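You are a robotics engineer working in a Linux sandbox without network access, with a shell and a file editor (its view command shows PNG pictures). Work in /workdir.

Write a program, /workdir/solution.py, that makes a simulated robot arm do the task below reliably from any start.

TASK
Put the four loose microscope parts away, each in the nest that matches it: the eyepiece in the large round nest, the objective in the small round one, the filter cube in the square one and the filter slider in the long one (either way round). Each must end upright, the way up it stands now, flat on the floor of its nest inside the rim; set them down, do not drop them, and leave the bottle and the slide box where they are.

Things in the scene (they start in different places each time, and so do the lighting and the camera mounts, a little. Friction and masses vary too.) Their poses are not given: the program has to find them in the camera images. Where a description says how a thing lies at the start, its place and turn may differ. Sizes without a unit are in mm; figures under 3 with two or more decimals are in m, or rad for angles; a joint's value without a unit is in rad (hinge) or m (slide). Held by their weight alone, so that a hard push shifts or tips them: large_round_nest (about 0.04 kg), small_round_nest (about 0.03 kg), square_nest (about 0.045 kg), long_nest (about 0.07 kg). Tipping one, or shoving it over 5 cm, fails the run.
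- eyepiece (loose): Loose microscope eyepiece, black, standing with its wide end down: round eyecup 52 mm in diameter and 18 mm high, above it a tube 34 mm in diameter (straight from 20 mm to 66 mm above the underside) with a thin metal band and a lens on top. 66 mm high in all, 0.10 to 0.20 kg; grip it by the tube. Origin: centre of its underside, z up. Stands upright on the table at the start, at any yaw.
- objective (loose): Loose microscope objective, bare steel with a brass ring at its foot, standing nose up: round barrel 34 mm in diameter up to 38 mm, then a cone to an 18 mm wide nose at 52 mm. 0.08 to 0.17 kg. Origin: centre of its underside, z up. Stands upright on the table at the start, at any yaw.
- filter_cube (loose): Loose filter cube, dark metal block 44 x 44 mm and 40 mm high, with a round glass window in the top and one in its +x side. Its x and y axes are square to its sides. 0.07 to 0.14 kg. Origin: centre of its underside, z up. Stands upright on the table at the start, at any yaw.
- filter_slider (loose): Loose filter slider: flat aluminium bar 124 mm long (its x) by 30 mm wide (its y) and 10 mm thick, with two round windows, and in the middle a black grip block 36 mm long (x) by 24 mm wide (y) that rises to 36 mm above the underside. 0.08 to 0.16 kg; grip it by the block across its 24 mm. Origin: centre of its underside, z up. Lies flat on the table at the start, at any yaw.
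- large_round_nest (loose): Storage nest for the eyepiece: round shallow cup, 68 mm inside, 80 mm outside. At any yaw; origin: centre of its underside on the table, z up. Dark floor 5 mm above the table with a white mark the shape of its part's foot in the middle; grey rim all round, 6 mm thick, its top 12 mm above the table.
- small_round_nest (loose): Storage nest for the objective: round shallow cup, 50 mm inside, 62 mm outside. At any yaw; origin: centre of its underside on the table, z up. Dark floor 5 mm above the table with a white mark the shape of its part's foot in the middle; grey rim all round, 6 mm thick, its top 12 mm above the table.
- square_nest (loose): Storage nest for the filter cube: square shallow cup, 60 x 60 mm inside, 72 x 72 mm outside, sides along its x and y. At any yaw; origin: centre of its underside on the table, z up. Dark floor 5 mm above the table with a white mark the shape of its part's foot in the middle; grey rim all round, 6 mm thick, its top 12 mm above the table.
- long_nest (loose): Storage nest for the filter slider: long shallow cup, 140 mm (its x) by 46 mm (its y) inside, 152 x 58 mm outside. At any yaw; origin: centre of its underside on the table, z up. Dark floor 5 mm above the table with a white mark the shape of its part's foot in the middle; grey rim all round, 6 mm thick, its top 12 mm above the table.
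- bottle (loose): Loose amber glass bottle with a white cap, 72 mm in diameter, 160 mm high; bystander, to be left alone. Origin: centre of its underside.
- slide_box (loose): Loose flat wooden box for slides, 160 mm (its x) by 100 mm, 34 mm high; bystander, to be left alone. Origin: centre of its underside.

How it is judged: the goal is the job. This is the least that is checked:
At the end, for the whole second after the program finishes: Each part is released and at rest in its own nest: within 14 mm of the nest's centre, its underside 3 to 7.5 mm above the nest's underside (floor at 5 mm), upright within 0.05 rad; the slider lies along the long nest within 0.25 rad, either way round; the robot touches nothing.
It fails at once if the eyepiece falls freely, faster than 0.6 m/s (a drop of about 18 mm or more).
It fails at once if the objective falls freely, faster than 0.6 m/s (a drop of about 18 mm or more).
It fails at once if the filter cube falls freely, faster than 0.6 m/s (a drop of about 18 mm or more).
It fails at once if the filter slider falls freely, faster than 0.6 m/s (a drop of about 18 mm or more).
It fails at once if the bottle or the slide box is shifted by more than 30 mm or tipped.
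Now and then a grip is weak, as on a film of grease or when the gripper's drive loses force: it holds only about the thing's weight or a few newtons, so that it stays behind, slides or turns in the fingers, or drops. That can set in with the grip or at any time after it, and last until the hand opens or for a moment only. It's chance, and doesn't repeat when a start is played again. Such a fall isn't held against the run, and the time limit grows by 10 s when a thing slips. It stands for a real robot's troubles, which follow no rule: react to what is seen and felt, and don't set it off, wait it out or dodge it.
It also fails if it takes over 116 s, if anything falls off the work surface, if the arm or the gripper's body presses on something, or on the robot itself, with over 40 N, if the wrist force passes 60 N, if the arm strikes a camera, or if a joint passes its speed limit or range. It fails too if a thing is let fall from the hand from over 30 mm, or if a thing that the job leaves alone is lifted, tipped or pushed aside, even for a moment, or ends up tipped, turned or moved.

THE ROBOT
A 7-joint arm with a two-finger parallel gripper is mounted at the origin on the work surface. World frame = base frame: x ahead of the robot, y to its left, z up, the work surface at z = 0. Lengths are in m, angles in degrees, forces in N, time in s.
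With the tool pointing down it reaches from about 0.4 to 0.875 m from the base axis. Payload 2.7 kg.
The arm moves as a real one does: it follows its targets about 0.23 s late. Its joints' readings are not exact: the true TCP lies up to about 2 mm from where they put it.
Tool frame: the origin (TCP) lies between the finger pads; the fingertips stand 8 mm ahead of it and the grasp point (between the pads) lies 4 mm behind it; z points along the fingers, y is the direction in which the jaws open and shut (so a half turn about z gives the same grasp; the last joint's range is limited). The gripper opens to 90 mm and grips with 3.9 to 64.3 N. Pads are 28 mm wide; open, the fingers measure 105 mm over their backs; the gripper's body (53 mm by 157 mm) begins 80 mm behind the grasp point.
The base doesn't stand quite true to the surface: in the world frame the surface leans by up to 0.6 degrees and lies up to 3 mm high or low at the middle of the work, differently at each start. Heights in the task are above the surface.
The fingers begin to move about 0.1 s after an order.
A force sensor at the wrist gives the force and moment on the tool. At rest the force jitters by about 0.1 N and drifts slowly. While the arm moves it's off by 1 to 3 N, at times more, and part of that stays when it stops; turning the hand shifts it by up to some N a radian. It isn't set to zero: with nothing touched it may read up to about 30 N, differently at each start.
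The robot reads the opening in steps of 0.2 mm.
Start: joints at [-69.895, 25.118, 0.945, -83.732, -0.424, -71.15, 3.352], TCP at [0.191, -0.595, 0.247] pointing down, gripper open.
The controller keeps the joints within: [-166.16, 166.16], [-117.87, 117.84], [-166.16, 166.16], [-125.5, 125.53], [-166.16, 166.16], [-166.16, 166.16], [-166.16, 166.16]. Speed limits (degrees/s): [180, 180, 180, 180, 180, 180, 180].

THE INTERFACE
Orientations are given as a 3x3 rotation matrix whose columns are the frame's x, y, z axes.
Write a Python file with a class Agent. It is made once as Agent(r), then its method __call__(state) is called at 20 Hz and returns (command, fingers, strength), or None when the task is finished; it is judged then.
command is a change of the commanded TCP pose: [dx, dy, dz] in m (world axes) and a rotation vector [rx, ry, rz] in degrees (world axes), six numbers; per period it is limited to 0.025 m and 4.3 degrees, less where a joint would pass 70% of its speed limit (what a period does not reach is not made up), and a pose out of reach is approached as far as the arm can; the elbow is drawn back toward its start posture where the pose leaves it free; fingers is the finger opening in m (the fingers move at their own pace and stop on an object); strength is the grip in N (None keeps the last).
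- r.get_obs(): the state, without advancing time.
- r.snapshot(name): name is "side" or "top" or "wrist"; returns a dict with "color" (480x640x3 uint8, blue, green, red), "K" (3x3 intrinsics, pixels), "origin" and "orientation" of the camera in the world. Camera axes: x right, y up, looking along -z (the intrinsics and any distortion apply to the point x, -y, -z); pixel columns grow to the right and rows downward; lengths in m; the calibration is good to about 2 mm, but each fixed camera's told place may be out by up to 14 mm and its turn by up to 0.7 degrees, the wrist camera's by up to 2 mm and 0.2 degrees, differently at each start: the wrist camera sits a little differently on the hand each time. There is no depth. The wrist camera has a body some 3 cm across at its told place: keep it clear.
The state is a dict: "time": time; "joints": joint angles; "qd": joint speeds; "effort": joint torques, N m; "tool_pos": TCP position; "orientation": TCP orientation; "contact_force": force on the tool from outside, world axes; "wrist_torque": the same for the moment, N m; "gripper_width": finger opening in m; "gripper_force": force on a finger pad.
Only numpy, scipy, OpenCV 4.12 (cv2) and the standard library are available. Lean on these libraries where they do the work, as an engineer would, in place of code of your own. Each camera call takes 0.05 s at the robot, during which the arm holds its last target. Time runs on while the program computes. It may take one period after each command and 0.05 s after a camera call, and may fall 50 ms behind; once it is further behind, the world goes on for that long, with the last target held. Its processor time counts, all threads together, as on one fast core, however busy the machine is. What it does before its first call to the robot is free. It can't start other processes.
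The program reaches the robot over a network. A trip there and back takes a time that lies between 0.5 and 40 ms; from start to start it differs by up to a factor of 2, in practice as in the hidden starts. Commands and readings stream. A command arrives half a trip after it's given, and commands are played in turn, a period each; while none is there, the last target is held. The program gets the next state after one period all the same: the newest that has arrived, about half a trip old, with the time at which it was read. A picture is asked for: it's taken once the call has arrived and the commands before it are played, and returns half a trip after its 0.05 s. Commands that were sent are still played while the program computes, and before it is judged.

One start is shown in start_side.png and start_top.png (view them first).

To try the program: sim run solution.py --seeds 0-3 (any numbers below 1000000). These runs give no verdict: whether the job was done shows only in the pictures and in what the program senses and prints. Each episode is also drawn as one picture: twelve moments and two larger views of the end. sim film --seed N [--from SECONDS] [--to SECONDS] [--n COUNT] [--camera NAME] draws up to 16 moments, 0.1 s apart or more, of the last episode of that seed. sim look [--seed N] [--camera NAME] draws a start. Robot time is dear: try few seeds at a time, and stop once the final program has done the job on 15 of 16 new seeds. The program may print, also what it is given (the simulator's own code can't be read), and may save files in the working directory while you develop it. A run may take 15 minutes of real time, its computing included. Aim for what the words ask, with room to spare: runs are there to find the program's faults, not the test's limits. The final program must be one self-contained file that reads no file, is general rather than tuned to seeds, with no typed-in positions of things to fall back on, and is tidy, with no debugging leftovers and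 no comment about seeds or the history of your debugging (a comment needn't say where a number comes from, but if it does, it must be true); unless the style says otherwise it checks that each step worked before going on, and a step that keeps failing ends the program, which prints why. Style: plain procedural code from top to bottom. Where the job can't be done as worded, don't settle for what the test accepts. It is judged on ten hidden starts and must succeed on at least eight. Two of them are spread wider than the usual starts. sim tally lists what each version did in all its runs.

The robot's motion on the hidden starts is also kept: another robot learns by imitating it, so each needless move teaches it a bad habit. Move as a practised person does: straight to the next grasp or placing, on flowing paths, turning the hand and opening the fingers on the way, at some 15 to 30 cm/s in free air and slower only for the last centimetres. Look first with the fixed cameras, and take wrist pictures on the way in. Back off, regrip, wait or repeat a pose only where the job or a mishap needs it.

```bash
cd /workdir; ls -la; sim --help; nproc; python3 -V
```

View /workdir/start_side.png

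View /workdir/start_top.png

```text
total 760
drwxr-xr-x  3 agent agent   4096 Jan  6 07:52 .
drwxr-xr-x 23 root  root    4096 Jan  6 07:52 ..
drwxr-xr-x  2 agent agent   4096 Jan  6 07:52 pics
-rw-r--r--  1 agent agent 389731 Jan  1  1970 start_side.png
-rw-r--r--  1 agent agent 370619 Jan  1  1970 start_top.png
usage: sim [-h] {run,look,film,tally} ...

positional arguments:
  {run,look,film,tally}

options:
  -h, --help            show this help message and exit
4
Python 3.13.15
```

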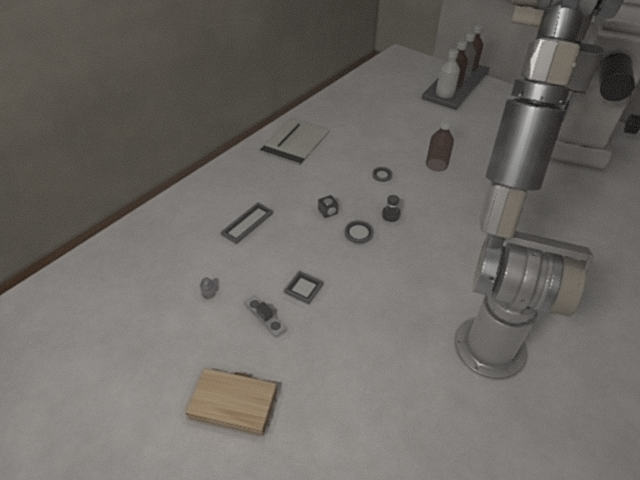

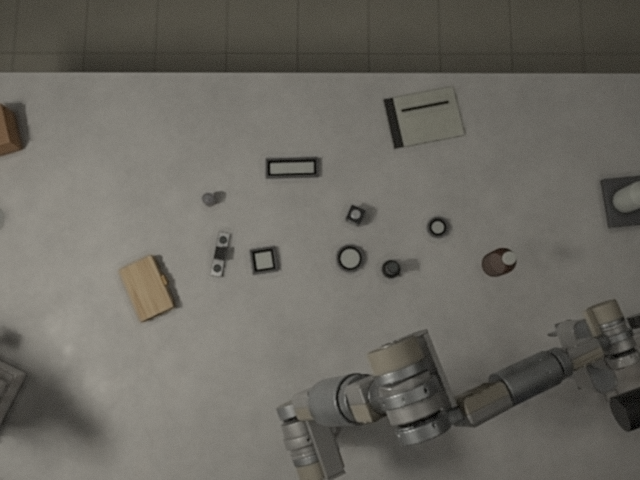

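```bash
cd /workdir; for c in run look film tally; do sim $c --help; done; ls pics; python3 -c "import cv2,scipy,numpy;print(cv2.__version__,scipy.__version__,numpy.__version__)"; pip list 2>/dev/null
```

```text
usage: sim run [-h] [--seeds SEEDS] [--film] program

positional arguments:
  program

options:
  -h, --help     show this help message and exit
  --seeds SEEDS
  --film
usage: sim look [-h] [--seed SEED] [--camera CAMERA]

options:
  -h, --help       show this help message and exit
  --seed SEED
  --camera CAMERA
usage: sim film [-h] [--seed SEED] [--from START] [--to STOP] [--n N]
                [--camera CAMERA]

options:
  -h, --help       show this help message and exit
  --seed SEED
  --from START
  --to STOP
  --n N
  --camera CAMERA
usage: sim tally [-h] [program]

positional arguments:
  program

options:
  -h, --help  show this help message and exit
4.12.0 1.16.1 2.3.5
```

```bash
cd /workdir; for s in 1 2 3 4 5 6; do sim look --seed $s --camera top; done; sim look --seed 1 --camera wrist; ls pics
```

```text
picture: /workdir/pics/look_1.png
picture: /workdir/pics/look_2.png
picture: /workdir/pics/look_3.png
picture: /workdir/pics/look_4.png
picture: /workdir/pics/look_5.png
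picture: /workdir/pics/look_6.png
picture: /workdir/pics/look_7.png
look_1.png
look_2.png
look_3.png
look_4.png
look_5.png
look_6.png
look_7.png
```

```bash
cd /workdir; python3 -c "
import cv2,numpy as np
im=[cv2.imread(f'pics/look_{i}.png') for i in range(1,7)]
print(im[0].shape)
cv2.imwrite('m.png',np.vstack([np.hstack(im[:2]),np.hstack(im[2:4]),np.hstack(im[4:])]))"
```

View /workdir/m.png

View /workdir/pics/look_7.png

```text
(480, 640, 3)
```

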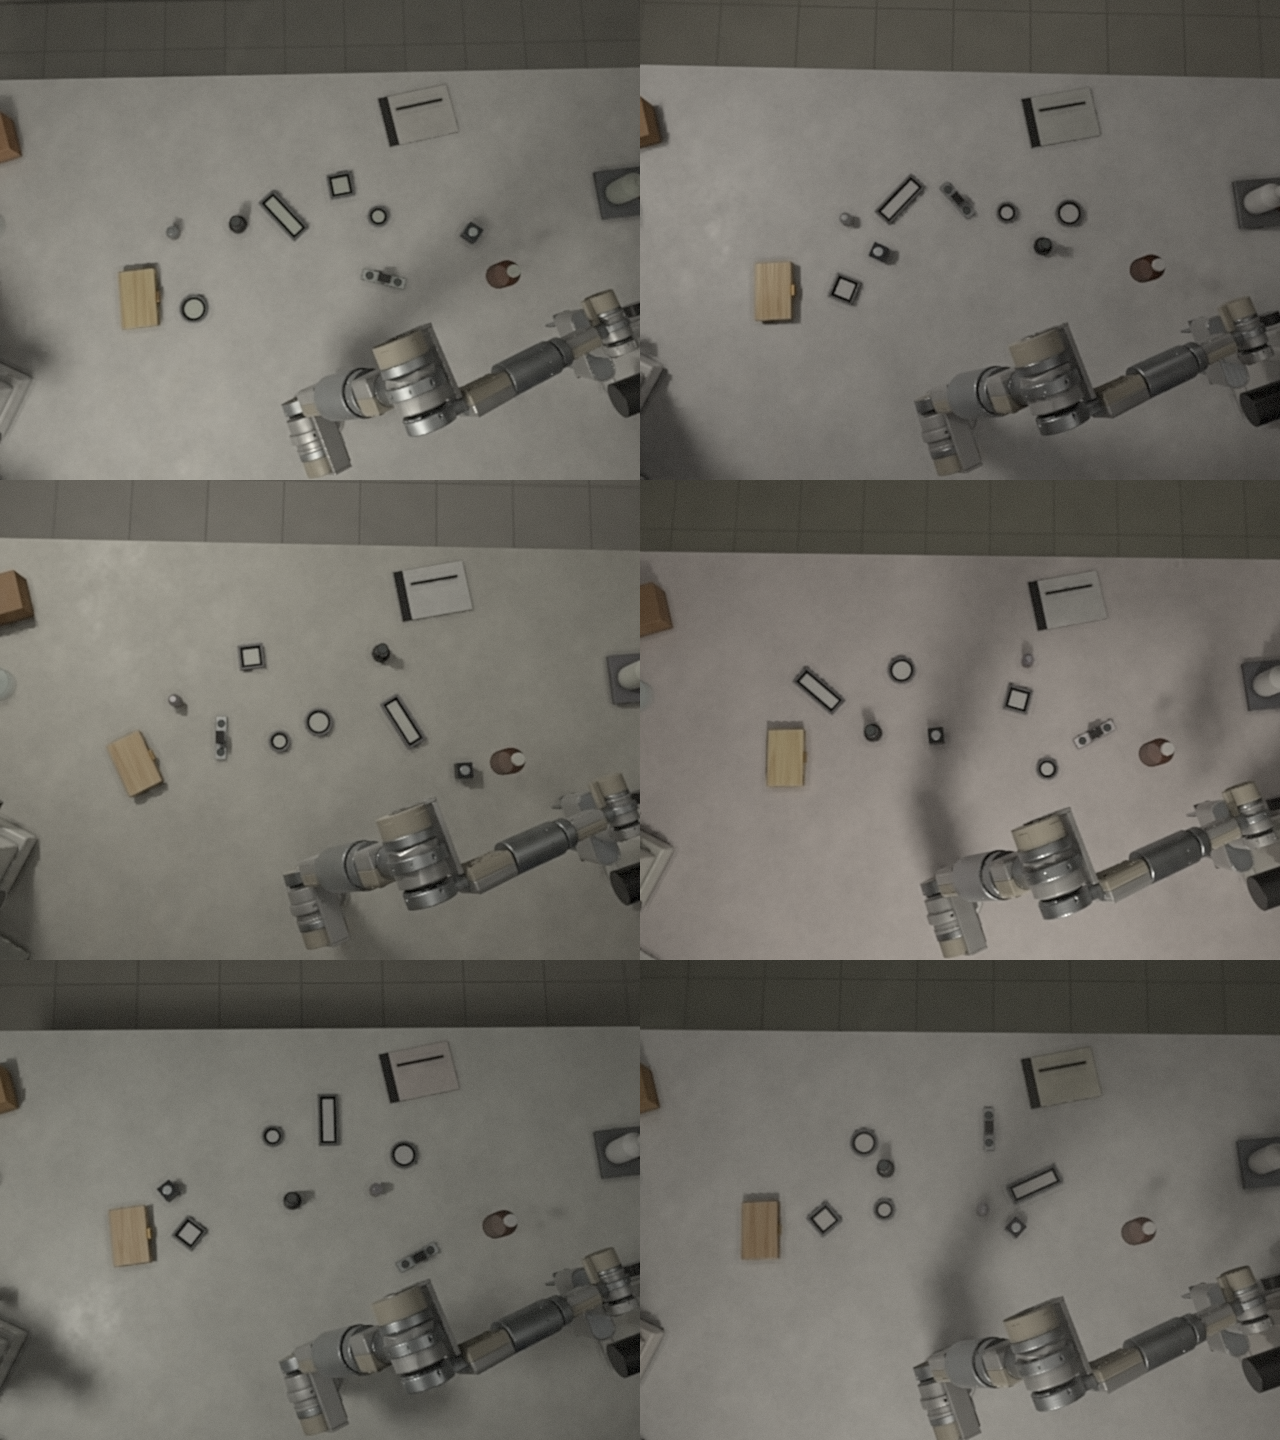

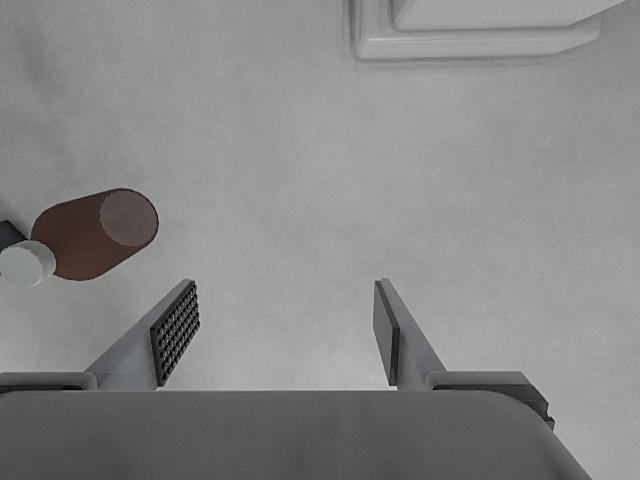

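```bash
cd /workdir; mkdir -p data; cat > probe0.py <<'E'
import numpy as np, pickle, time, os
np.set_printoptions(precision=4,suppress=True)
class Agent:
    def __init__(s,r):
        s.r=r
    def __call__(s,st):
        d={'st':st}
        for n in ('top','side','wrist'):
            d[n]=s.r.snapshot(n)
        k=len([f for f in os.listdir('data') if f.startswith('start')])
        pickle.dump(d,open(f'data/start_{int(time.time()*1000)}.pkl','wb'))
        print(st)
        for n in ('top','side','wrist'): print(n,{k:v for k,v in d[n].items() if k!='color'})
        return None
E
sim run probe0.py --seeds 0; ls data pics
```

```text
seed 0: ran (1.46 s)
  peaks (forces smoothed over 0.04 s; joint_speed as a share of its limit): {'wrist_N': 0.02, 'joint_speed': 0.0}
  printed:
    {'time': 0.0, 'joints': array([-69.8961,  25.1668,   0.951 , -83.7808,  -0.4167, -71.1529,
             3.3539]), 'qd': array([-0.1121, -0.0422, -0.08  , -0.0349,  0.0516,  0.262 ,  0.043 ]), 'effort': array([ -0.0879, -36.488 ,  -1.0585,  11.4461,  -0.5468,   0.0101,
             0.0156]), 'tool_pos': array([ 0.1905, -0.5948,  0.2456]), 'orientation': array([[ 0.3048, -0.9524, -0.0004],
           [-0.9524, -0.3048,  0.0016],
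           [-0.0017, -0.0001, -1.    ]]), 'contact_force': array([  3.9125,   7.6032, -12.7407]), 'wrist_torque': array([ 0.2543, -0.0109,  0.0703]), 'gripper_force': 0.0, 'gripper_width': 0.08964}
    top {'K': array([[626.8141,   0.    , 320.0501],
           [  0.    , 626.8141, 237.221 ],
           [  0.    ,   0.    ,   1.    ]]), 'origin': array([ 0.2396, -0.0353,  1.768 ]), 'orientation': array([[-0.013 ,  0.9892, -0.146 ],
           [-0.9999, -0.0137, -0.0037],
           [-0.0057,  0.1459,  0.9893]])}
    side {'K': array([[501.2283,   0.    , 324.2356],
           [  0.    , 501.2283, 236.6368],
           [  0.    ,   0.    ,   1.    ]]), 'origin': array([-0.0602,  0.7129,  0.9558]), 'orientation': array([[-0.7942,  0.4393, -0.4199],
           [-0.6075, -0.5598,  0.5635],
           [ 0.0125,  0.7026,  0.7115]])}
    wrist {'K': array([[380.5573,   0.    , 318.5767],
           [  0.    , 380.5573, 241.8236],
           [  0.    ,   0.    ,   1.    ]]), 'origin': array([ 0.2007, -0.6787,  0.4175]), 'orientation': array([[-0.9525,  0.2921,  0.0857],
           [-0.3044, -0.9141, -0.268 ],
           [ 0.    , -0.2814,  0.9596]])}
1 run
data:
start_1799222025894.pkl

pics:
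look_1.png
look_2.png
look_3.png
look_4.png
look_5.png
look_6.png
look_7.png
```

```bash
cd /workdir; rm data/*; sed -i '/print/d' probe0.py; sim run probe0.py --seeds 0-7 | tail -3; cat > u.py <<'E'
import numpy as np, cv2, pickle, glob
np.set_printoptions(precision=4,suppress=True,linewidth=160)
def proj(c,P):
    q=(np.asarray(P)-c['origin'])@c['orientation']
    K=c['K']; z=-q[...,2]
    return np.stack([K[0,0]*q[...,0]/z+K[0,2],-K[1,1]*q[...,1]/z+K[1,2]],-1)
def rect(c,z=0,res=0.001):
    xs=np.arange(0.92,0.2,-res); ys=np.arange(0.65,-0.65,-res)
    X,Y=np.meshgrid(xs,ys,indexing='ij')
    uv=proj(c,np.stack([X,Y,0*X+z],-1)).astype(np.float32)
    return cv2.remap(c['color'],uv[...,0],uv[...,1],cv2.INTER_CUBIC)
E
python3 -c "
from u import *
D=[pickle.load(open(f,'rb')) for f in sorted(glob.glob('data/start*'))]
for d in D: print(d['top']['origin'],d['side']['origin'],d['top']['K'][0,0])
o=[np.hstack([rect(d['top'])[100:,150:-100],rect(d['side'])[100:,150:-100]]) for d in (D[0],D[4],D[6])]
cv2.imwrite('m.png',cv2.convertScaleAbs(np.vstack(o),alpha=1.5))"
```

View /workdir/m.png

```text
seed 7: ran (1.46 s)
  peaks (forces smoothed over 0.04 s; joint_speed as a share of its limit): {'wrist_N': 0.02, 'joint_speed': 0.0}
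8 run
[ 0.2396 -0.0353  1.768 ] [-0.0602  0.7129  0.9558] 626.8141246435181
[ 0.2266 -0.0109  1.7821] [-0.0526  0.7323  0.9683] 626.8141246435181
[ 0.2246 -0.0202  1.7886] [-0.0904  0.747   0.9476] 626.8141246435181
[ 0.2271 -0.0112  1.7933] [-0.0638  0.7337  0.9912] 626.8141246435181
[ 0.225  -0.023   1.7845] [-0.0395  0.7036  0.9839] 626.8141246435181
[ 0.2623 -0.0297  1.7821] [-0.0565  0.7246  0.9761] 626.8141246435181
[ 0.2263 -0.0178  1.7692] [-0.0818  0.7193  0.9798] 626.8141246435181
[ 0.1984 -0.0398  1.7661] [-0.0853  0.7105  0.979 ] 626.8141246435181
```

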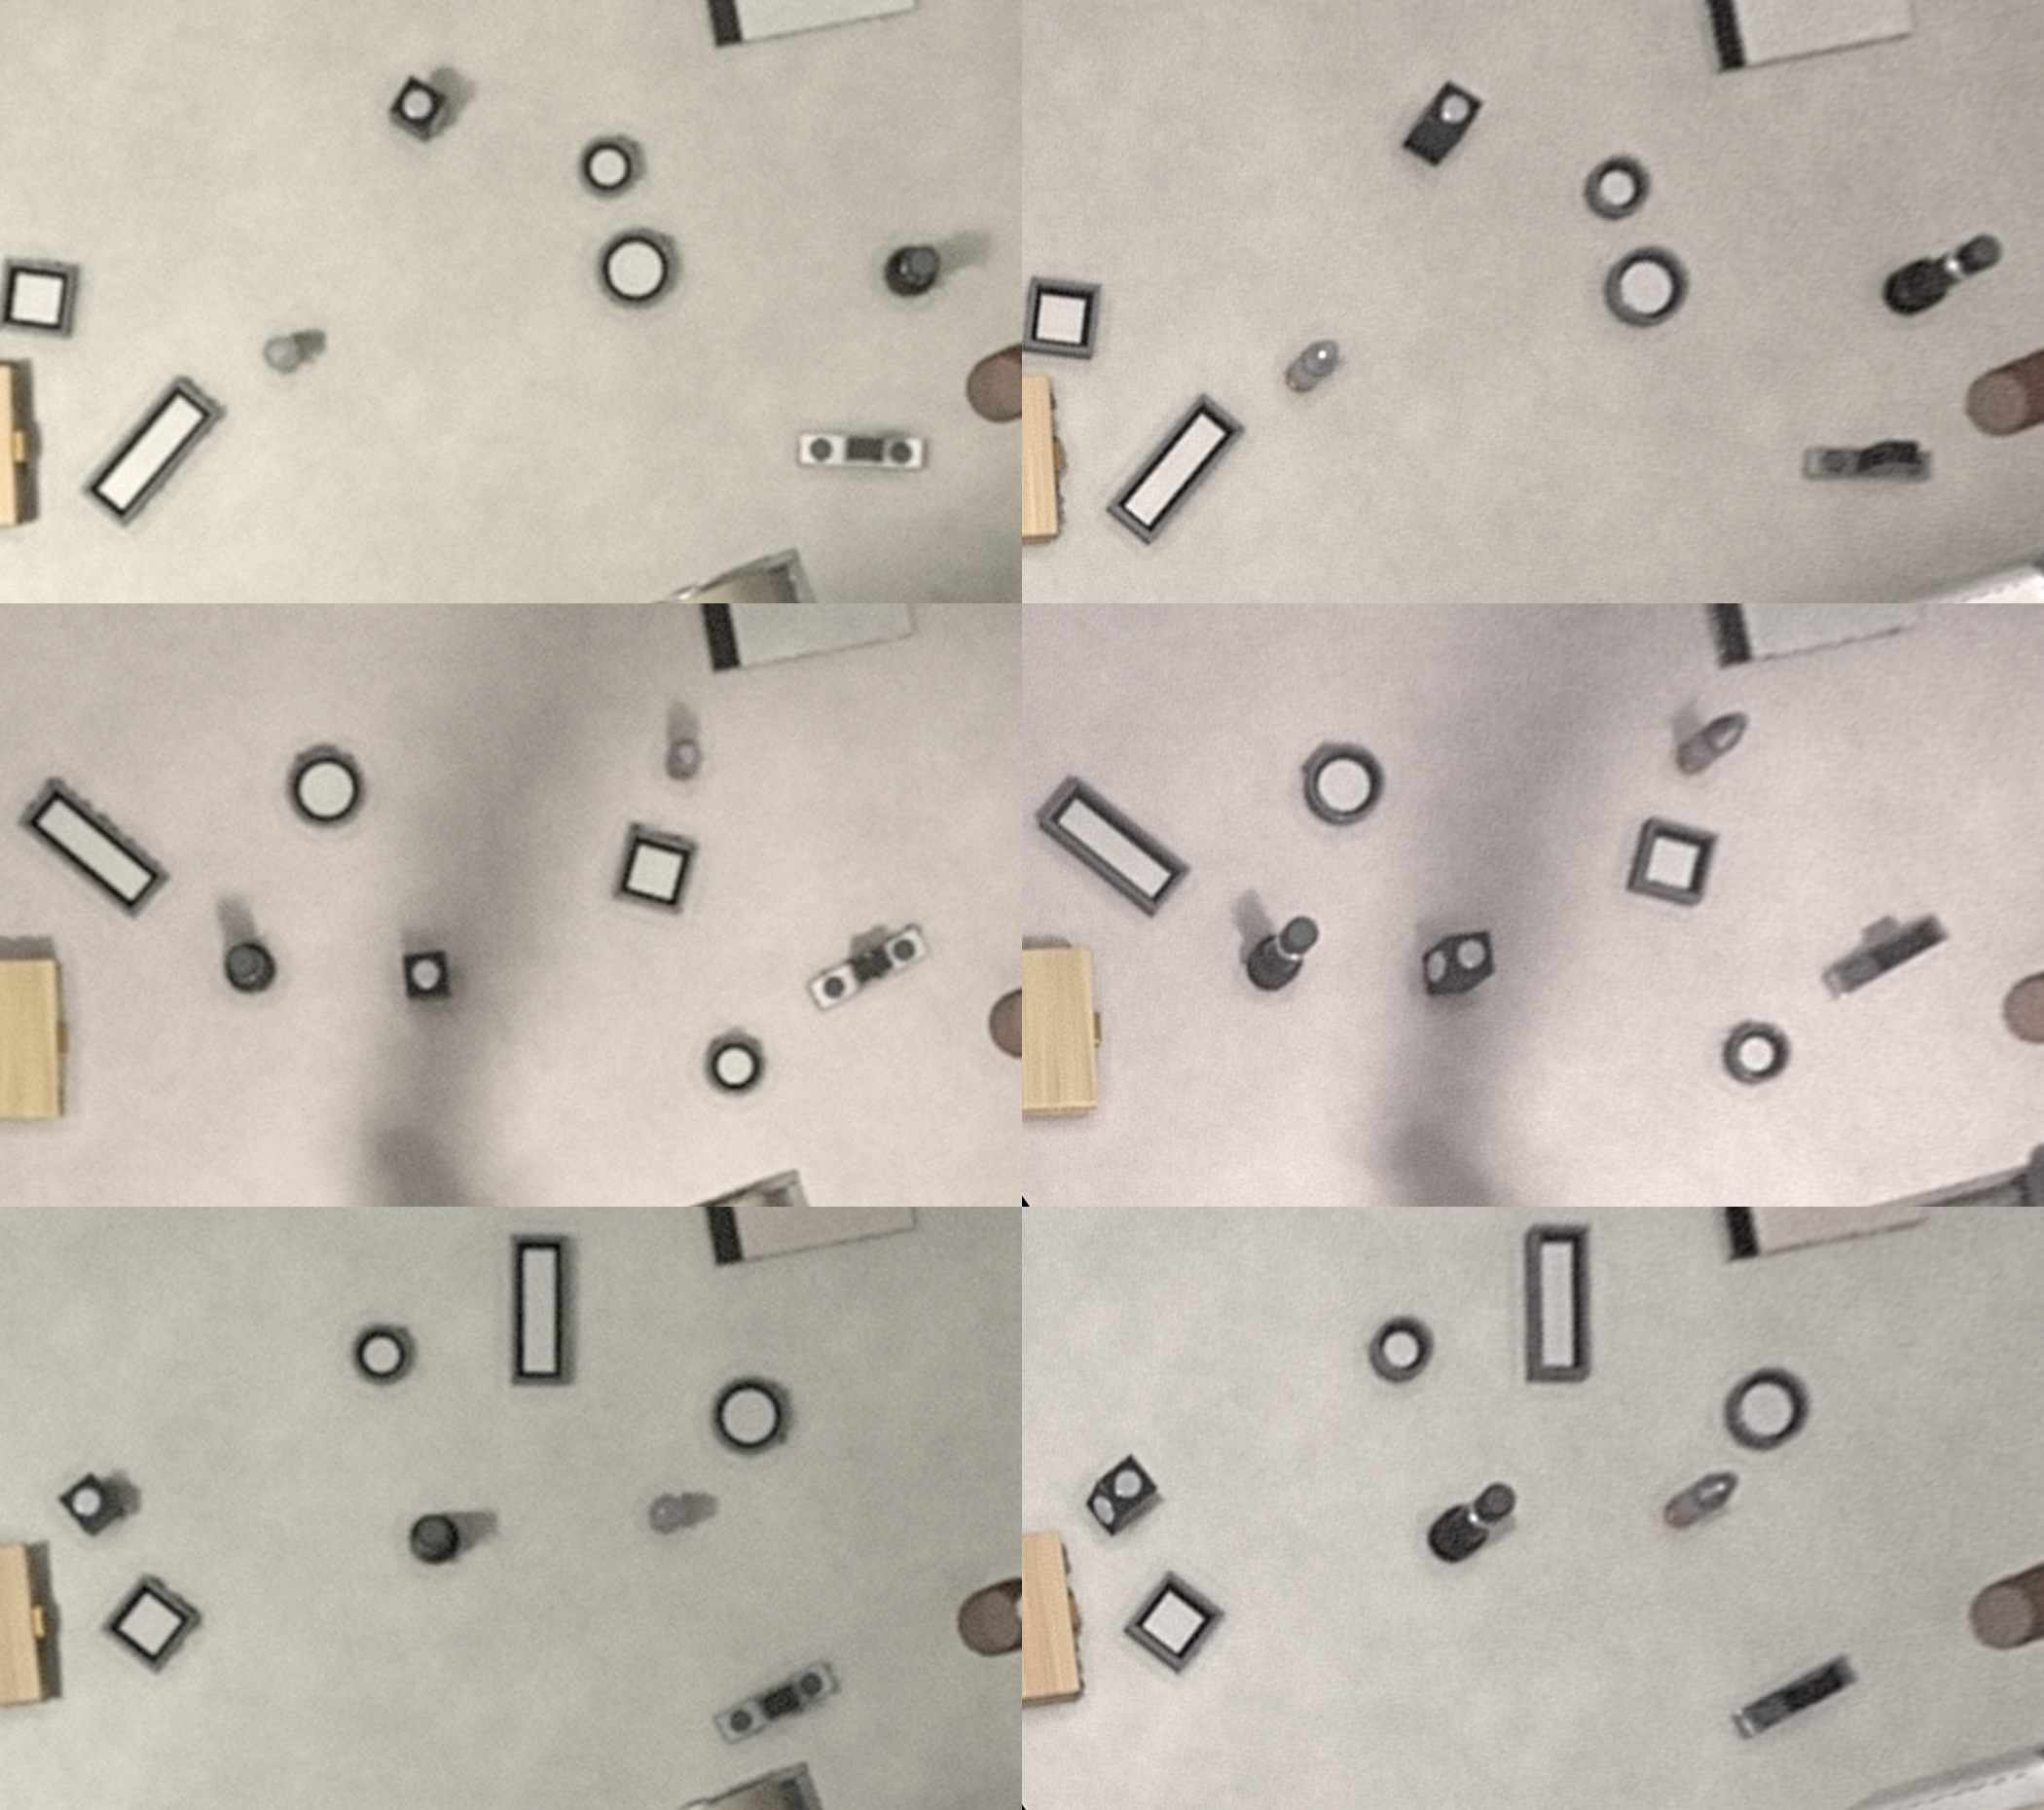

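```bash
cd /workdir; cat > probe1.py <<'E'
import numpy as np, pickle
from scipy.spatial.transform import Rotation as Ro
def Rd(a): return np.array([[np.cos(a),np.sin(a),0],[np.sin(a),-np.cos(a),0],[0,0,-1]])
class Agent:
    def __init__(s,r):
        s.r=r; s.log=[]; s.pics=[]; s.g=None
    def run(s):
        p=s.st['tool_pos'].copy(); R=s.st['orientation'].copy(); yaw=np.arctan2(R[1,0],R[0,0])
        W=[(.36,-.39,.24,0),(.36,-.39,.10,0),(.54,-.40,.14,0),(.545,-.154,.10,0),(.648,-.124,.07,0),(.709,.072,.12,0),(.709,.072,.06,0),(.457,.209,.13,0),(.457,.209,.07,0),(.457,.209,.07,1.5),(.514,.459,.10,0),(.358,.341,.10,0)]
        for x,y,z,da in W:
            q=np.array([x,y,z]); a=np.arctan2(y,x)+da
            n=int(max(np.linalg.norm(q-p)/0.18,abs(a-yaw)/1.0,0.6)/0.05); p0=p.copy(); y0=yaw
            for i in range(1,n+15):
                t=min(1,i/n); u=t*t*(3-2*t)
                pn=p0+(q-p0)*u; yaw=y0+(a-y0)*u; Rn=Rd(yaw)
                c=np.r_[pn-p,Ro.from_matrix(Rn@R.T).as_rotvec(degrees=True)]; p=pn; R=Rn
                s.log.append((s.st,p.copy(),yaw))
                yield c,0.08,None
                if i in (n-6,n,n+14):
                    d=s.r.snapshot('wrist'); d['st']=s.st; d['after']=s.r.get_obs(); d['still']=i>n; s.pics.append(d)
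        pickle.dump((s.log,s.pics),open('data/survey0.pkl','wb'))
    def __call__(s,st):
        s.st=st
        if s.g is None: s.g=s.run()
        return next(s.g,None)
E
sim run probe1.py --seeds 0; python3 -c "
from u import *
log,pics=pickle.load(open('data/survey0.pkl','rb'))
S=[p['color'] for p in pics if p['still']]
cv2.imwrite('m.png',np.vstack([np.hstack(S[i:i+3]) for i in range(0,12,3)]))
for st,p,y in log[:110]: print(round(st['time'],3),p,st['tool_pos']-p,st['contact_force'],st['gripper_width'])
for p in pics:
  for k in ('st','after'):
    s=p[k]; print(k,round(s['time'],3),(p['origin']-s['tool_pos'])@s['orientation'],end=' ')
  print(p['still'])
"
```

View /workdir/m.png

```text
seed 0: ran (24.57 s)
  peaks (forces smoothed over 0.04 s; joint_speed as a share of its limit): {'wrist_N': 1.28, 'joint_speed': 0.45}
seed 0 drawn, picture: /workdir/pics/film_10_0.png
1 run
0.0 [ 0.191  -0.5941  0.2456] [-0.0006 -0.0007  0.    ] [  3.9125   7.6032 -12.7407] 0.08964
0.05 [ 0.1928 -0.5921  0.2456] [-0.0023 -0.0028  0.0001] [  3.9097   7.5949 -12.7432] 0.08964
0.1 [ 0.1955 -0.5887  0.2455] [-0.0051 -0.0061  0.0002] [  3.9007   7.5454 -12.7385] 0.08964
0.15 [ 0.1992 -0.5842  0.2453] [-0.0088 -0.0106  0.0003] [  3.9163   7.6448 -12.7856] 0.08698399999999999
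0.2 [ 0.2038 -0.5787  0.2452] [-0.0134 -0.0162  0.0008] [  3.5848   7.5116 -12.5732] 0.082834
0.25 [ 0.2092 -0.5722  0.245 ] [-0.0184 -0.0218  0.0015] [  3.7263   7.5162 -12.8002] 0.081008
0.3 [ 0.2153 -0.5648  0.2448] [-0.0232 -0.0274  0.0018] [  3.2856   7.2442 -12.2594] 0.080344
0.35 [ 0.222  -0.5567  0.2446] [-0.0278 -0.0324  0.0019] [  3.5324   8.878  -11.801 ] 0.080178
0.4 [ 0.2293 -0.5479  0.2443] [-0.0322 -0.0368  0.002 ] [  1.7677   7.1136 -11.9047] 0.080012
0.45 [ 0.237  -0.5386  0.2441] [-0.0353 -0.0408  0.002 ] [  3.8855   7.5096 -11.6934] 0.080012
0.5 [ 0.2451 -0.5288  0.2438] [-0.0379 -0.0444  0.0021] [  3.11     7.4744 -12.0313] 0.080012
0.55 [ 0.2535 -0.5186  0.2435] [-0.0398 -0.0475  0.0023] [  3.2668   8.0301 -14.5363] 0.080012
0.6 [ 0.2621 -0.5083  0.2433] [-0.0413 -0.0501  0.0024] [  2.0843   7.3045 -12.8287] 0.080012
0.65 [ 0.2708 -0.4977  0.243 ] [-0.0426 -0.0522  0.0025] [  2.819    9.1941 -12.708 ] 0.080012
0.7 [ 0.2796 -0.4871  0.2427] [-0.0436 -0.0538  0.0026] [  2.0138   7.3196 -12.5403] 0.080012
0.75 [ 0.2883 -0.4766  0.2424] [-0.0443 -0.055   0.0028] [  0.6257   5.8594 -11.6701] 0.080012
0.8 [ 0.2969 -0.4662  0.2421] [-0.0447 -0.0556  0.0028] [  2.3768   7.856  -13.958 ] 0.080012
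0.85 [ 0.3053 -0.4561  0.2418] [-0.0448 -0.0558  0.0029] [  3.4626   5.7655 -12.4827] 0.080012
0.9 [ 0.3134 -0.4463  0.2415] [-0.0444 -0.0554  0.003 ] [  2.0677   6.3548 -13.3194] 0.080012
0.95 [ 0.3211 -0.4369  0.2413] [-0.0436 -0.0544  0.003 ] [  2.3104   6.3073 -14.0681] 0.080012
1.0 [ 0.3284 -0.4282  0.241 ] [-0.0423 -0.0528  0.0029] [  3.6221   7.9931 -13.894 ] 0.080012
1.05 [ 0.3351 -0.42    0.2408] [-0.0406 -0.0508  0.0029] [  3.0967   8.1268 -12.0757] 0.080012
1.1 [ 0.3412 -0.4127  0.2406] [-0.0385 -0.0481  0.0028] [  3.2757   7.6129 -13.1742] 0.080012
1.15 [ 0.3466 -0.4062  0.2404] [-0.0359 -0.0449  0.0027] [  3.967    7.9665 -12.7455] 0.080012
1.25 [ 0.3512 -0.4006  0.2403] [-0.0259 -0.0325  0.0024] [  2.9221   8.5432 -12.7601] 0.080012
1.3 [ 0.3549 -0.3961  0.2402] [-0.0238 -0.0299  0.0024] [  1.533    7.7688 -13.1138] 0.080012
1.35 [ 0.3577 -0.3928  0.2401] [-0.0217 -0.0272  0.0022] [  2.231    9.0192 -14.5345] 0.080012
1.4 [ 0.3594 -0.3907  0.24  ] [-0.0188 -0.0237  0.002 ] [  2.8318   9.2551 -13.3768] 0.080012
1.45 [ 0.36 -0.39  0.24] [-0.0151 -0.0192  0.0018] [  2.7767   6.4621 -12.8158] 0.080012
1.5 [ 0.36 -0.39  0.24] [-0.0112 -0.0144  0.0015] [  3.3606   8.7998 -12.8726] 0.080012
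1.608 [ 0.36 -0.39  0.24] [-0.0049 -0.0066  0.0011] [  2.9846   9.1663 -12.1569] 0.080012
1.658 [ 0.36 -0.39  0.24] [-0.0031 -0.0044  0.001 ] [  3.2039   7.7406 -12.3079] 0.080012
1.708 [ 0.36 -0.39  0.24] [-0.0016 -0.0028  0.0009] [  3.0369   7.9593 -12.9192] 0.080012
1.758 [ 0.36 -0.39  0.24] [-0.0004 -0.0016  0.0009] [  2.5176   7.9597 -13.3238] 0.080012
1.808 [ 0.36 -0.39  0.24] [ 0.0008 -0.0005  0.0009] [  2.4478   7.8934 -13.1893] 0.080012
1.858 [ 0.36 -0.39  0.24] [0.0019 0.0004 0.0009] [  3.2289   7.0745 -12.9665] 0.080012
1.908 [ 0.36 -0.39  0.24] [0.0023 0.0009 0.0009] [  3.0678   7.6731 -12.8438] 0.080012
1.958 [ 0.36 -0.39  0.24] [0.0018 0.0008 0.0009] [  3.1687   7.3265 -12.9335] 0.080012
2.008 [ 0.36 -0.39  0.24] [0.001  0.0004 0.001 ] [  2.9533   7.4362 -12.8081] 0.080012
2.058 [ 0.36 -0.39  0.24] [0.0002 0.     0.001 ] [  2.7378   7.6807 -12.7905] 0.080012
2.108 [ 0.36 -0.39  0.24] [-0.0005 -0.0003  0.0011] [  2.2991   7.3997 -12.7334] 0.080012
2.158 [ 0.36 -0.39  0.24] [-0.0008 -0.0001  0.0011] [  2.3573   7.7264 -13.0949] 0.080012
2.208 [ 0.36 -0.39  0.24] [-0.001   0.0001  0.0011] [  2.2034   7.629  -12.8708] 0.080012
2.258 [ 0.36   -0.39    0.2382] [-0.0011  0.0003  0.0029] [  2.7329   7.7628 -12.7503] 0.080012
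2.358 [ 0.36   -0.39    0.2332] [-0.0013  0.0007  0.0079] [  2.5058   7.786  -13.0104] 0.080012
2.408 [ 0.36   -0.39    0.2254] [-0.0014  0.0009  0.0156] [  2.7569   7.6317 -13.0124] 0.080012
2.458 [ 0.36   -0.39    0.2154] [-0.0013  0.0008  0.0256] [  2.3099   7.8942 -12.7837] 0.080012
2.508 [ 0.36   -0.39    0.2037] [-0.0004 -0.0001  0.0367] [  1.8137   7.3748 -13.0936] 0.080012
2.558 [ 0.36   -0.39    0.1907] [ 0.0011 -0.0016  0.048 ] [  2.437    7.6842 -11.4348] 0.080012
2.608 [ 0.36  -0.39   0.177] [ 0.0027 -0.0031  0.0578] [  2.7363   6.898  -11.8385] 0.080012
2.658 [ 0.36  -0.39   0.163] [ 0.0031 -0.0035  0.0648] [  3.0635   7.5096 -11.993 ] 0.080012
2.708 [ 0.36   -0.39    0.1493] [ 0.0031 -0.0034  0.0693] [  2.3376   8.6777 -13.3473] 0.080012
2.758 [ 0.36   -0.39    0.1363] [ 0.003  -0.0033  0.0717] [  3.9914   9.4858 -13.7909] 0.080012
2.867 [ 0.36   -0.39    0.1246] [ 0.0028 -0.003   0.0579] [  3.0175   6.574  -12.9975] 0.080012
2.917 [ 0.36   -0.39    0.1146] [ 0.0025 -0.0026  0.0575] [  4.0157   7.5694 -13.355 ] 0.080012
2.967 [ 0.36   -0.39    0.1068] [ 0.0026 -0.0027  0.0557] [  3.2561   8.0989 -11.6409] 0.080012
3.017 [ 0.36   -0.39    0.1018] [ 0.0029 -0.0029  0.051 ] [  1.7243   5.1136 -10.8896] 0.080012
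3.067 [ 0.36 -0.39  0.1 ] [ 0.003  -0.0029  0.0428] [  2.5279   8.5142 -12.4457] 0.080012
3.117 [ 0.36 -0.39  0.1 ] [ 0.0029 -0.0028  0.0331] [  3.3478   7.8065 -13.6796] 0.080012
3.217 [ 0.36 -0.39  0.1 ] [ 0.0023 -0.0023  0.0174] [  2.1911   6.3181 -12.7929] 0.080012
3.267 [ 0.36 -0.39  0.1 ] [ 0.0019 -0.002   0.0122] [  3.0282   7.45   -12.7758] 0.080012
3.317 [ 0.36 -0.39  0.1 ] [ 0.0015 -0.0017  0.0085] [  3.3639   6.3117 -13.4324] 0.080012
3.367 [ 0.36 -0.39  0.1 ] [ 0.0011 -0.0016  0.006 ] [  2.4841   6.9924 -13.1379] 0.080012
3.417 [ 0.36 -0.39  0.1 ] [ 0.001  -0.0014  0.0045] [  1.922    7.501  -12.5997] 0.080012
3.467 [ 0.36 -0.39  0.1 ] [ 0.0009 -0.0012  0.0035] [  2.5127   7.6649 -12.8768] 0.080012
3.517 [ 0.36 -0.39  0.1 ] [ 0.0008 -0.0011  0.0029] [  2.7172   7.8623 -13.0533] 0.080012
3.567 [ 0.36 -0.39  0.1 ] [ 0.0007 -0.001   0.0024] [  2.5678   7.2968 -12.8167] 0.080012
3.617 [ 0.36 -0.39  0.1 ] [ 0.0006 -0.0009  0.0021] [  2.4195   7.6181 -13.0352] 0.080012
3.667 [ 0.36 -0.39  0.1 ] [ 0.0005 -0.0009  0.0018] [  2.5217   7.5596 -12.9325] 0.080012
3.717 [ 0.36 -0.39  0.1 ] [ 0.0004 -0.0007  0.0016] [  2.4683   7.5839 -12.8221] 0.080012
3.767 [ 0.36 -0.39  0.1 ] [ 0.0003 -0.0006  0.0014] [  2.6375   7.5433 -12.7086] 0.080012
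3.817 [ 0.36 -0.39  0.1 ] [ 0.0002 -0.0005  0.0012] [  2.9207   7.6471 -12.7691] 0.080012
3.867 [ 0.3613 -0.3901  0.1003] [-0.0012 -0.0003  0.0008] [  2.7654   7.5895 -12.8633] 0.080012
3.967 [ 0.365  -0.3903  0.1011] [-0.0053  0.0001 -0.0003] [  2.5176   7.5761 -12.8808] 0.080012
4.017 [ 0.3709 -0.3906  0.1024] [-0.0112  0.0006 -0.0018] [  2.3794   7.7916 -12.5989] 0.080012
4.067 [ 0.3787 -0.391   0.1042] [-0.019   0.0012 -0.0037] [  2.4731   7.3775 -12.1521] 0.080012
4.117 [ 0.3881 -0.3916  0.1063] [-0.028   0.0023 -0.0063] [  2.205    7.3281 -12.7029] 0.080012
4.167 [ 0.3989 -0.3922  0.1086] [-0.0369  0.0029 -0.0088] [  2.0479   6.5844 -13.1912] 0.080012
4.217 [ 0.4107 -0.3928  0.1113] [-0.0454  0.0031 -0.0106] [  2.0747   6.873  -12.4112] 0.080012
4.267 [ 0.4234 -0.3935  0.1141] [-0.0531  0.0027 -0.0118] [  2.3695   6.8044 -12.3602] 0.080012
4.317 [ 0.4365 -0.3943  0.117 ] [-0.0599  0.0018 -0.0126] [  1.6816   7.1639 -12.658 ] 0.080012
4.367 [ 0.45  -0.395  0.12 ] [-0.065   0.0013 -0.0134] [  0.7813   7.9899 -13.5917] 0.080012
4.417 [ 0.4635 -0.3957  0.123 ] [-0.0687  0.0011 -0.0142] [  0.257    7.9209 -12.587 ] 0.080012
4.467 [ 0.4766 -0.3965  0.1259] [-0.071   0.0011 -0.0147] [  2.0037   9.2173 -14.4567] 0.080012
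4.517 [ 0.4893 -0.3972  0.1287] [-0.0719  0.0011 -0.015 ] [  2.6535   7.8248 -13.8963] 0.080012
4.567 [ 0.5011 -0.3978  0.1314] [-0.0714  0.001  -0.015 ] [  3.2498   8.1537 -13.8899] 0.080012
4.617 [ 0.5119 -0.3984  0.1338] [-0.0694  0.0008 -0.0147] [  2.7246   6.8913 -12.82  ] 0.080012
4.725 [ 0.5213 -0.399   0.1358] [-0.0515 -0.0002 -0.0109] [  3.6006   7.1773 -12.3633] 0.080012
4.775 [ 0.5291 -0.3994  0.1376] [-0.049  -0.0002 -0.0105] [  1.8995   6.3052 -12.3747] 0.080012
4.825 [ 0.535  -0.3997  0.1389] [-0.0462 -0.0001 -0.0099] [  2.68     7.4777 -13.8442] 0.080012
4.875 [ 0.5387 -0.3999  0.1397] [-0.0414 -0.0003 -0.0089] [  2.2422   6.2374 -12.8907] 0.080012
4.925 [ 0.54 -0.4   0.14] [-0.0342 -0.0007 -0.0073] [  2.8073   7.597  -11.7186] 0.080012
4.975 [ 0.54 -0.4   0.14] [-0.0261 -0.0012 -0.0054] [  2.8459   6.5229 -12.5343] 0.080012
5.075 [ 0.54 -0.4   0.14] [-0.0133 -0.0017 -0.0027] [  2.7369   6.6544 -14.0686] 0.080012
5.125 [ 0.54 -0.4   0.14] [-0.0093 -0.0017 -0.0018] [  1.0092   7.1508 -13.448 ] 0.080012
5.175 [ 0.54 -0.4   0.14] [-0.0063 -0.0015 -0.0011] [  2.1757   5.9366 -13.4063] 0.080012
5.225 [ 0.54 -0.4   0.14] [-0.0043 -0.0011 -0.0006] [  3.011    6.6701 -12.731 ] 0.080012
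5.275 [ 0.54 -0.4   0.14] [-0.0031 -0.0009 -0.0002] [  2.2661   6.9029 -12.8957] 0.080012
5.325 [ 0.54 -0.4   0.14] [-0.0022 -0.0008  0.0002] [  2.0952   7.3661 -13.2401] 0.080012
5.375 [ 0.54 -0.4   0.14] [-0.0014 -0.0006  0.0004] [  2.0107   7.5857 -12.7672] 0.080012
5.425 [ 0.54 -0.4   0.14] [-0.0008 -0.0003  0.0006] [  1.8943   7.5298 -13.004 ] 0.080012
5.475 [ 0.54 -0.4   0.14] [-0.0002 -0.      0.0007] [  1.957    7.3278 -12.6452] 0.080012
5.525 [ 0.54 -0.4   0.14] [0.0003 0.0003 0.0008] [  1.9895   7.1867 -12.4427] 0.080012
5.575 [ 0.54 -0.4   0.14] [0.0009 0.0007 0.0009] [  1.8469   7.3798 -12.5367] 0.080012
5.625 [ 0.54 -0.4   0.14] [0.0014 0.001  0.0009] [  1.7535   7.5232 -12.7075] 0.080012
5.675 [ 0.54 -0.4   0.14] [0.0018 0.0014 0.0009] [  2.3756   7.3952 -12.5314] 0.080012
5.725 [ 0.54   -0.399   0.1398] [0.0021 0.0006 0.001 ] [  2.5069   7.4011 -12.6683] 0.080012
5.833 [ 0.5401 -0.3962  0.1394] [ 0.0013 -0.0032  0.0015] [  2.2313   7.138  -12.9669] 0.080012
5.883 [ 0.5402 -0.3916  0.1386] [ 0.0007 -0.0081  0.0023] [  2.1589   6.9947 -12.4164] 0.080012
5.933 [ 0.5403 -0.3854  0.1376] [ 0.0004 -0.0144  0.0033] [  2.2815   7.3487 -12.6152] 0.080012
st 1.15 [ 0.0827  0.0158 -0.172 ] after 1.2 [ 0.0853  0.029  -0.1722] False
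st 1.5 [ 0.0825  0.0147 -0.1719] after 1.558 [ 0.0834  0.0215 -0.1722] False
st 2.258 [ 0.0827  0.0157 -0.1719] after 2.308 [ 0.0829  0.0157 -0.172 ] True
st 2.758 [ 0.0827  0.0158 -0.172 ] after 2.817 [ 0.0827  0.0158 -0.1857] False
st 3.117 [ 0.0827  0.0157 -0.172 ] after 3.167 [ 0.0829  0.0157 -0.1807] False
st 3.867 [ 0.0827  0.0158 -0.172 ] after 3.917 [ 0.0828  0.0157 -0.1721] True
st 4.617 [ 0.0844  0.0142 -0.1724] after 4.675 [ 0.0724  0.0248 -0.1692] False
st 4.975 [ 0.0827  0.0158 -0.172 ] after 5.025 [ 0.0768  0.0204 -0.1704] False
st 5.725 [ 0.0827  0.0157 -0.172 ] after 5.783 [ 0.0827  0.0152 -0.1719] True
st 6.833 [ 0.0827  0.0157 -0.172 ] after 6.883 [ 0.0868  0.0287 -0.174 ] False
st 7.183 [ 0.0827  0.0157 -0.1719] after 7.233 [ 0.0841  0.0223 -0.1728] False
st 7.933 [ 0.0827  0.0157 -0.172 ] after 7.992 [ 0.0829  0.0157 -0.1719] True
st 8.292 [ 0.0827  0.0157 -0.172 ] after 8.342 [ 0.0758  0.0192 -0.1743] False
st 8.642 [ 0.0827  0.0157 -0.172 ] after 8.7 [ 0.0733  0.0217 -0.1751] False
st 9.4 [ 0.0827  0.0157 -0.1719] after 9.45 [ 0.0828  0.0151 -0.172 ] True
st 10.3 [ 0.0827  0.0157 -0.172 ] after 10.35 [ 0.0786  0.0294 -0.1684] False
st 10.65 [ 0.0831  0.0146 -0.1722] after 10.708 [ 0.0803  0.022  -0.1706] False
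st 11.408 [ 0.0827  0.0157 -0.172 ] after 11.458 [ 0.0827  0.0156 -0.172 ] True
st 11.708 [ 0.0827  0.0158 -0.172 ] after 11.758 [ 0.0815  0.0157 -0.1742] False
st 12.058 [ 0.0826  0.0157 -0.1709] after 12.117 [ 0.083   0.0157 -0.178 ] False
st 12.817 [ 0.0827  0.0158 -0.172 ] after 12.867 [ 0.0828  0.0157 -0.1721] True
st 14.167 [ 0.0827  0.0157 -0.172 ] after 14.225 [ 0.0911  0.0265 -0.1687] False
st 14.525 [ 0.0827  0.0157 -0.172 ] after 14.575 [ 0.0855  0.0204 -0.1706] False
st 15.275 [ 0.0827  0.0157 -0.172 ] after 15.325 [ 0.0829  0.0157 -0.1719] True
st 15.575 [ 0.0829  0.0157 -0.1717] after 15.633 [ 0.0813  0.0158 -0.1746] False
st 15.933 [ 0.0827  0.0157 -0.172 ] after 15.983 [ 0.083   0.0157 -0.1781] False
st 16.683 [ 0.0827  0.0158 -0.172 ] after 16.742 [ 0.0828  0.0157 -0.1722] True
st 17.942 [ 0.0827  0.0157 -0.172 ] after 17.992 [ 0.0815  0.021  -0.172 ] False
st 18.292 [ 0.0827  0.0158 -0.172 ] after 18.342 [ 0.0822  0.0181 -0.172 ] False
st 19.042 [ 0.0827  0.0158 -0.1721] after 19.1 [ 0.0826  0.0153 -0.1714] True
st 20.2 [ 0.0827  0.0158 -0.172 ] after 20.25 [ 0.0717  0.0147 -0.1706] False
st 20.55 [ 0.0827  0.0158 -0.172 ] after 20.608 [ 0.0776  0.0168 -0.1712] False
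st 21.308 [ 0.0827  0.0157 -0.1719] after 21.358 [ 0.0825  0.0157 -0.1721] True
st 22.108 [ 0.0827  0.0158 -0.172 ] after 22.158 [ 0.0958  0.0173 -0.1718] False
st 22.458 [ 0.0814  0.0156 -0.172 ] after 22.517 [ 0.0895  0.0166 -0.172 ] False
st 23.217 [ 0.0827  0.0157 -0.172 ] after 23.267 [ 0.0827  0.0157 -0.172 ] True
```

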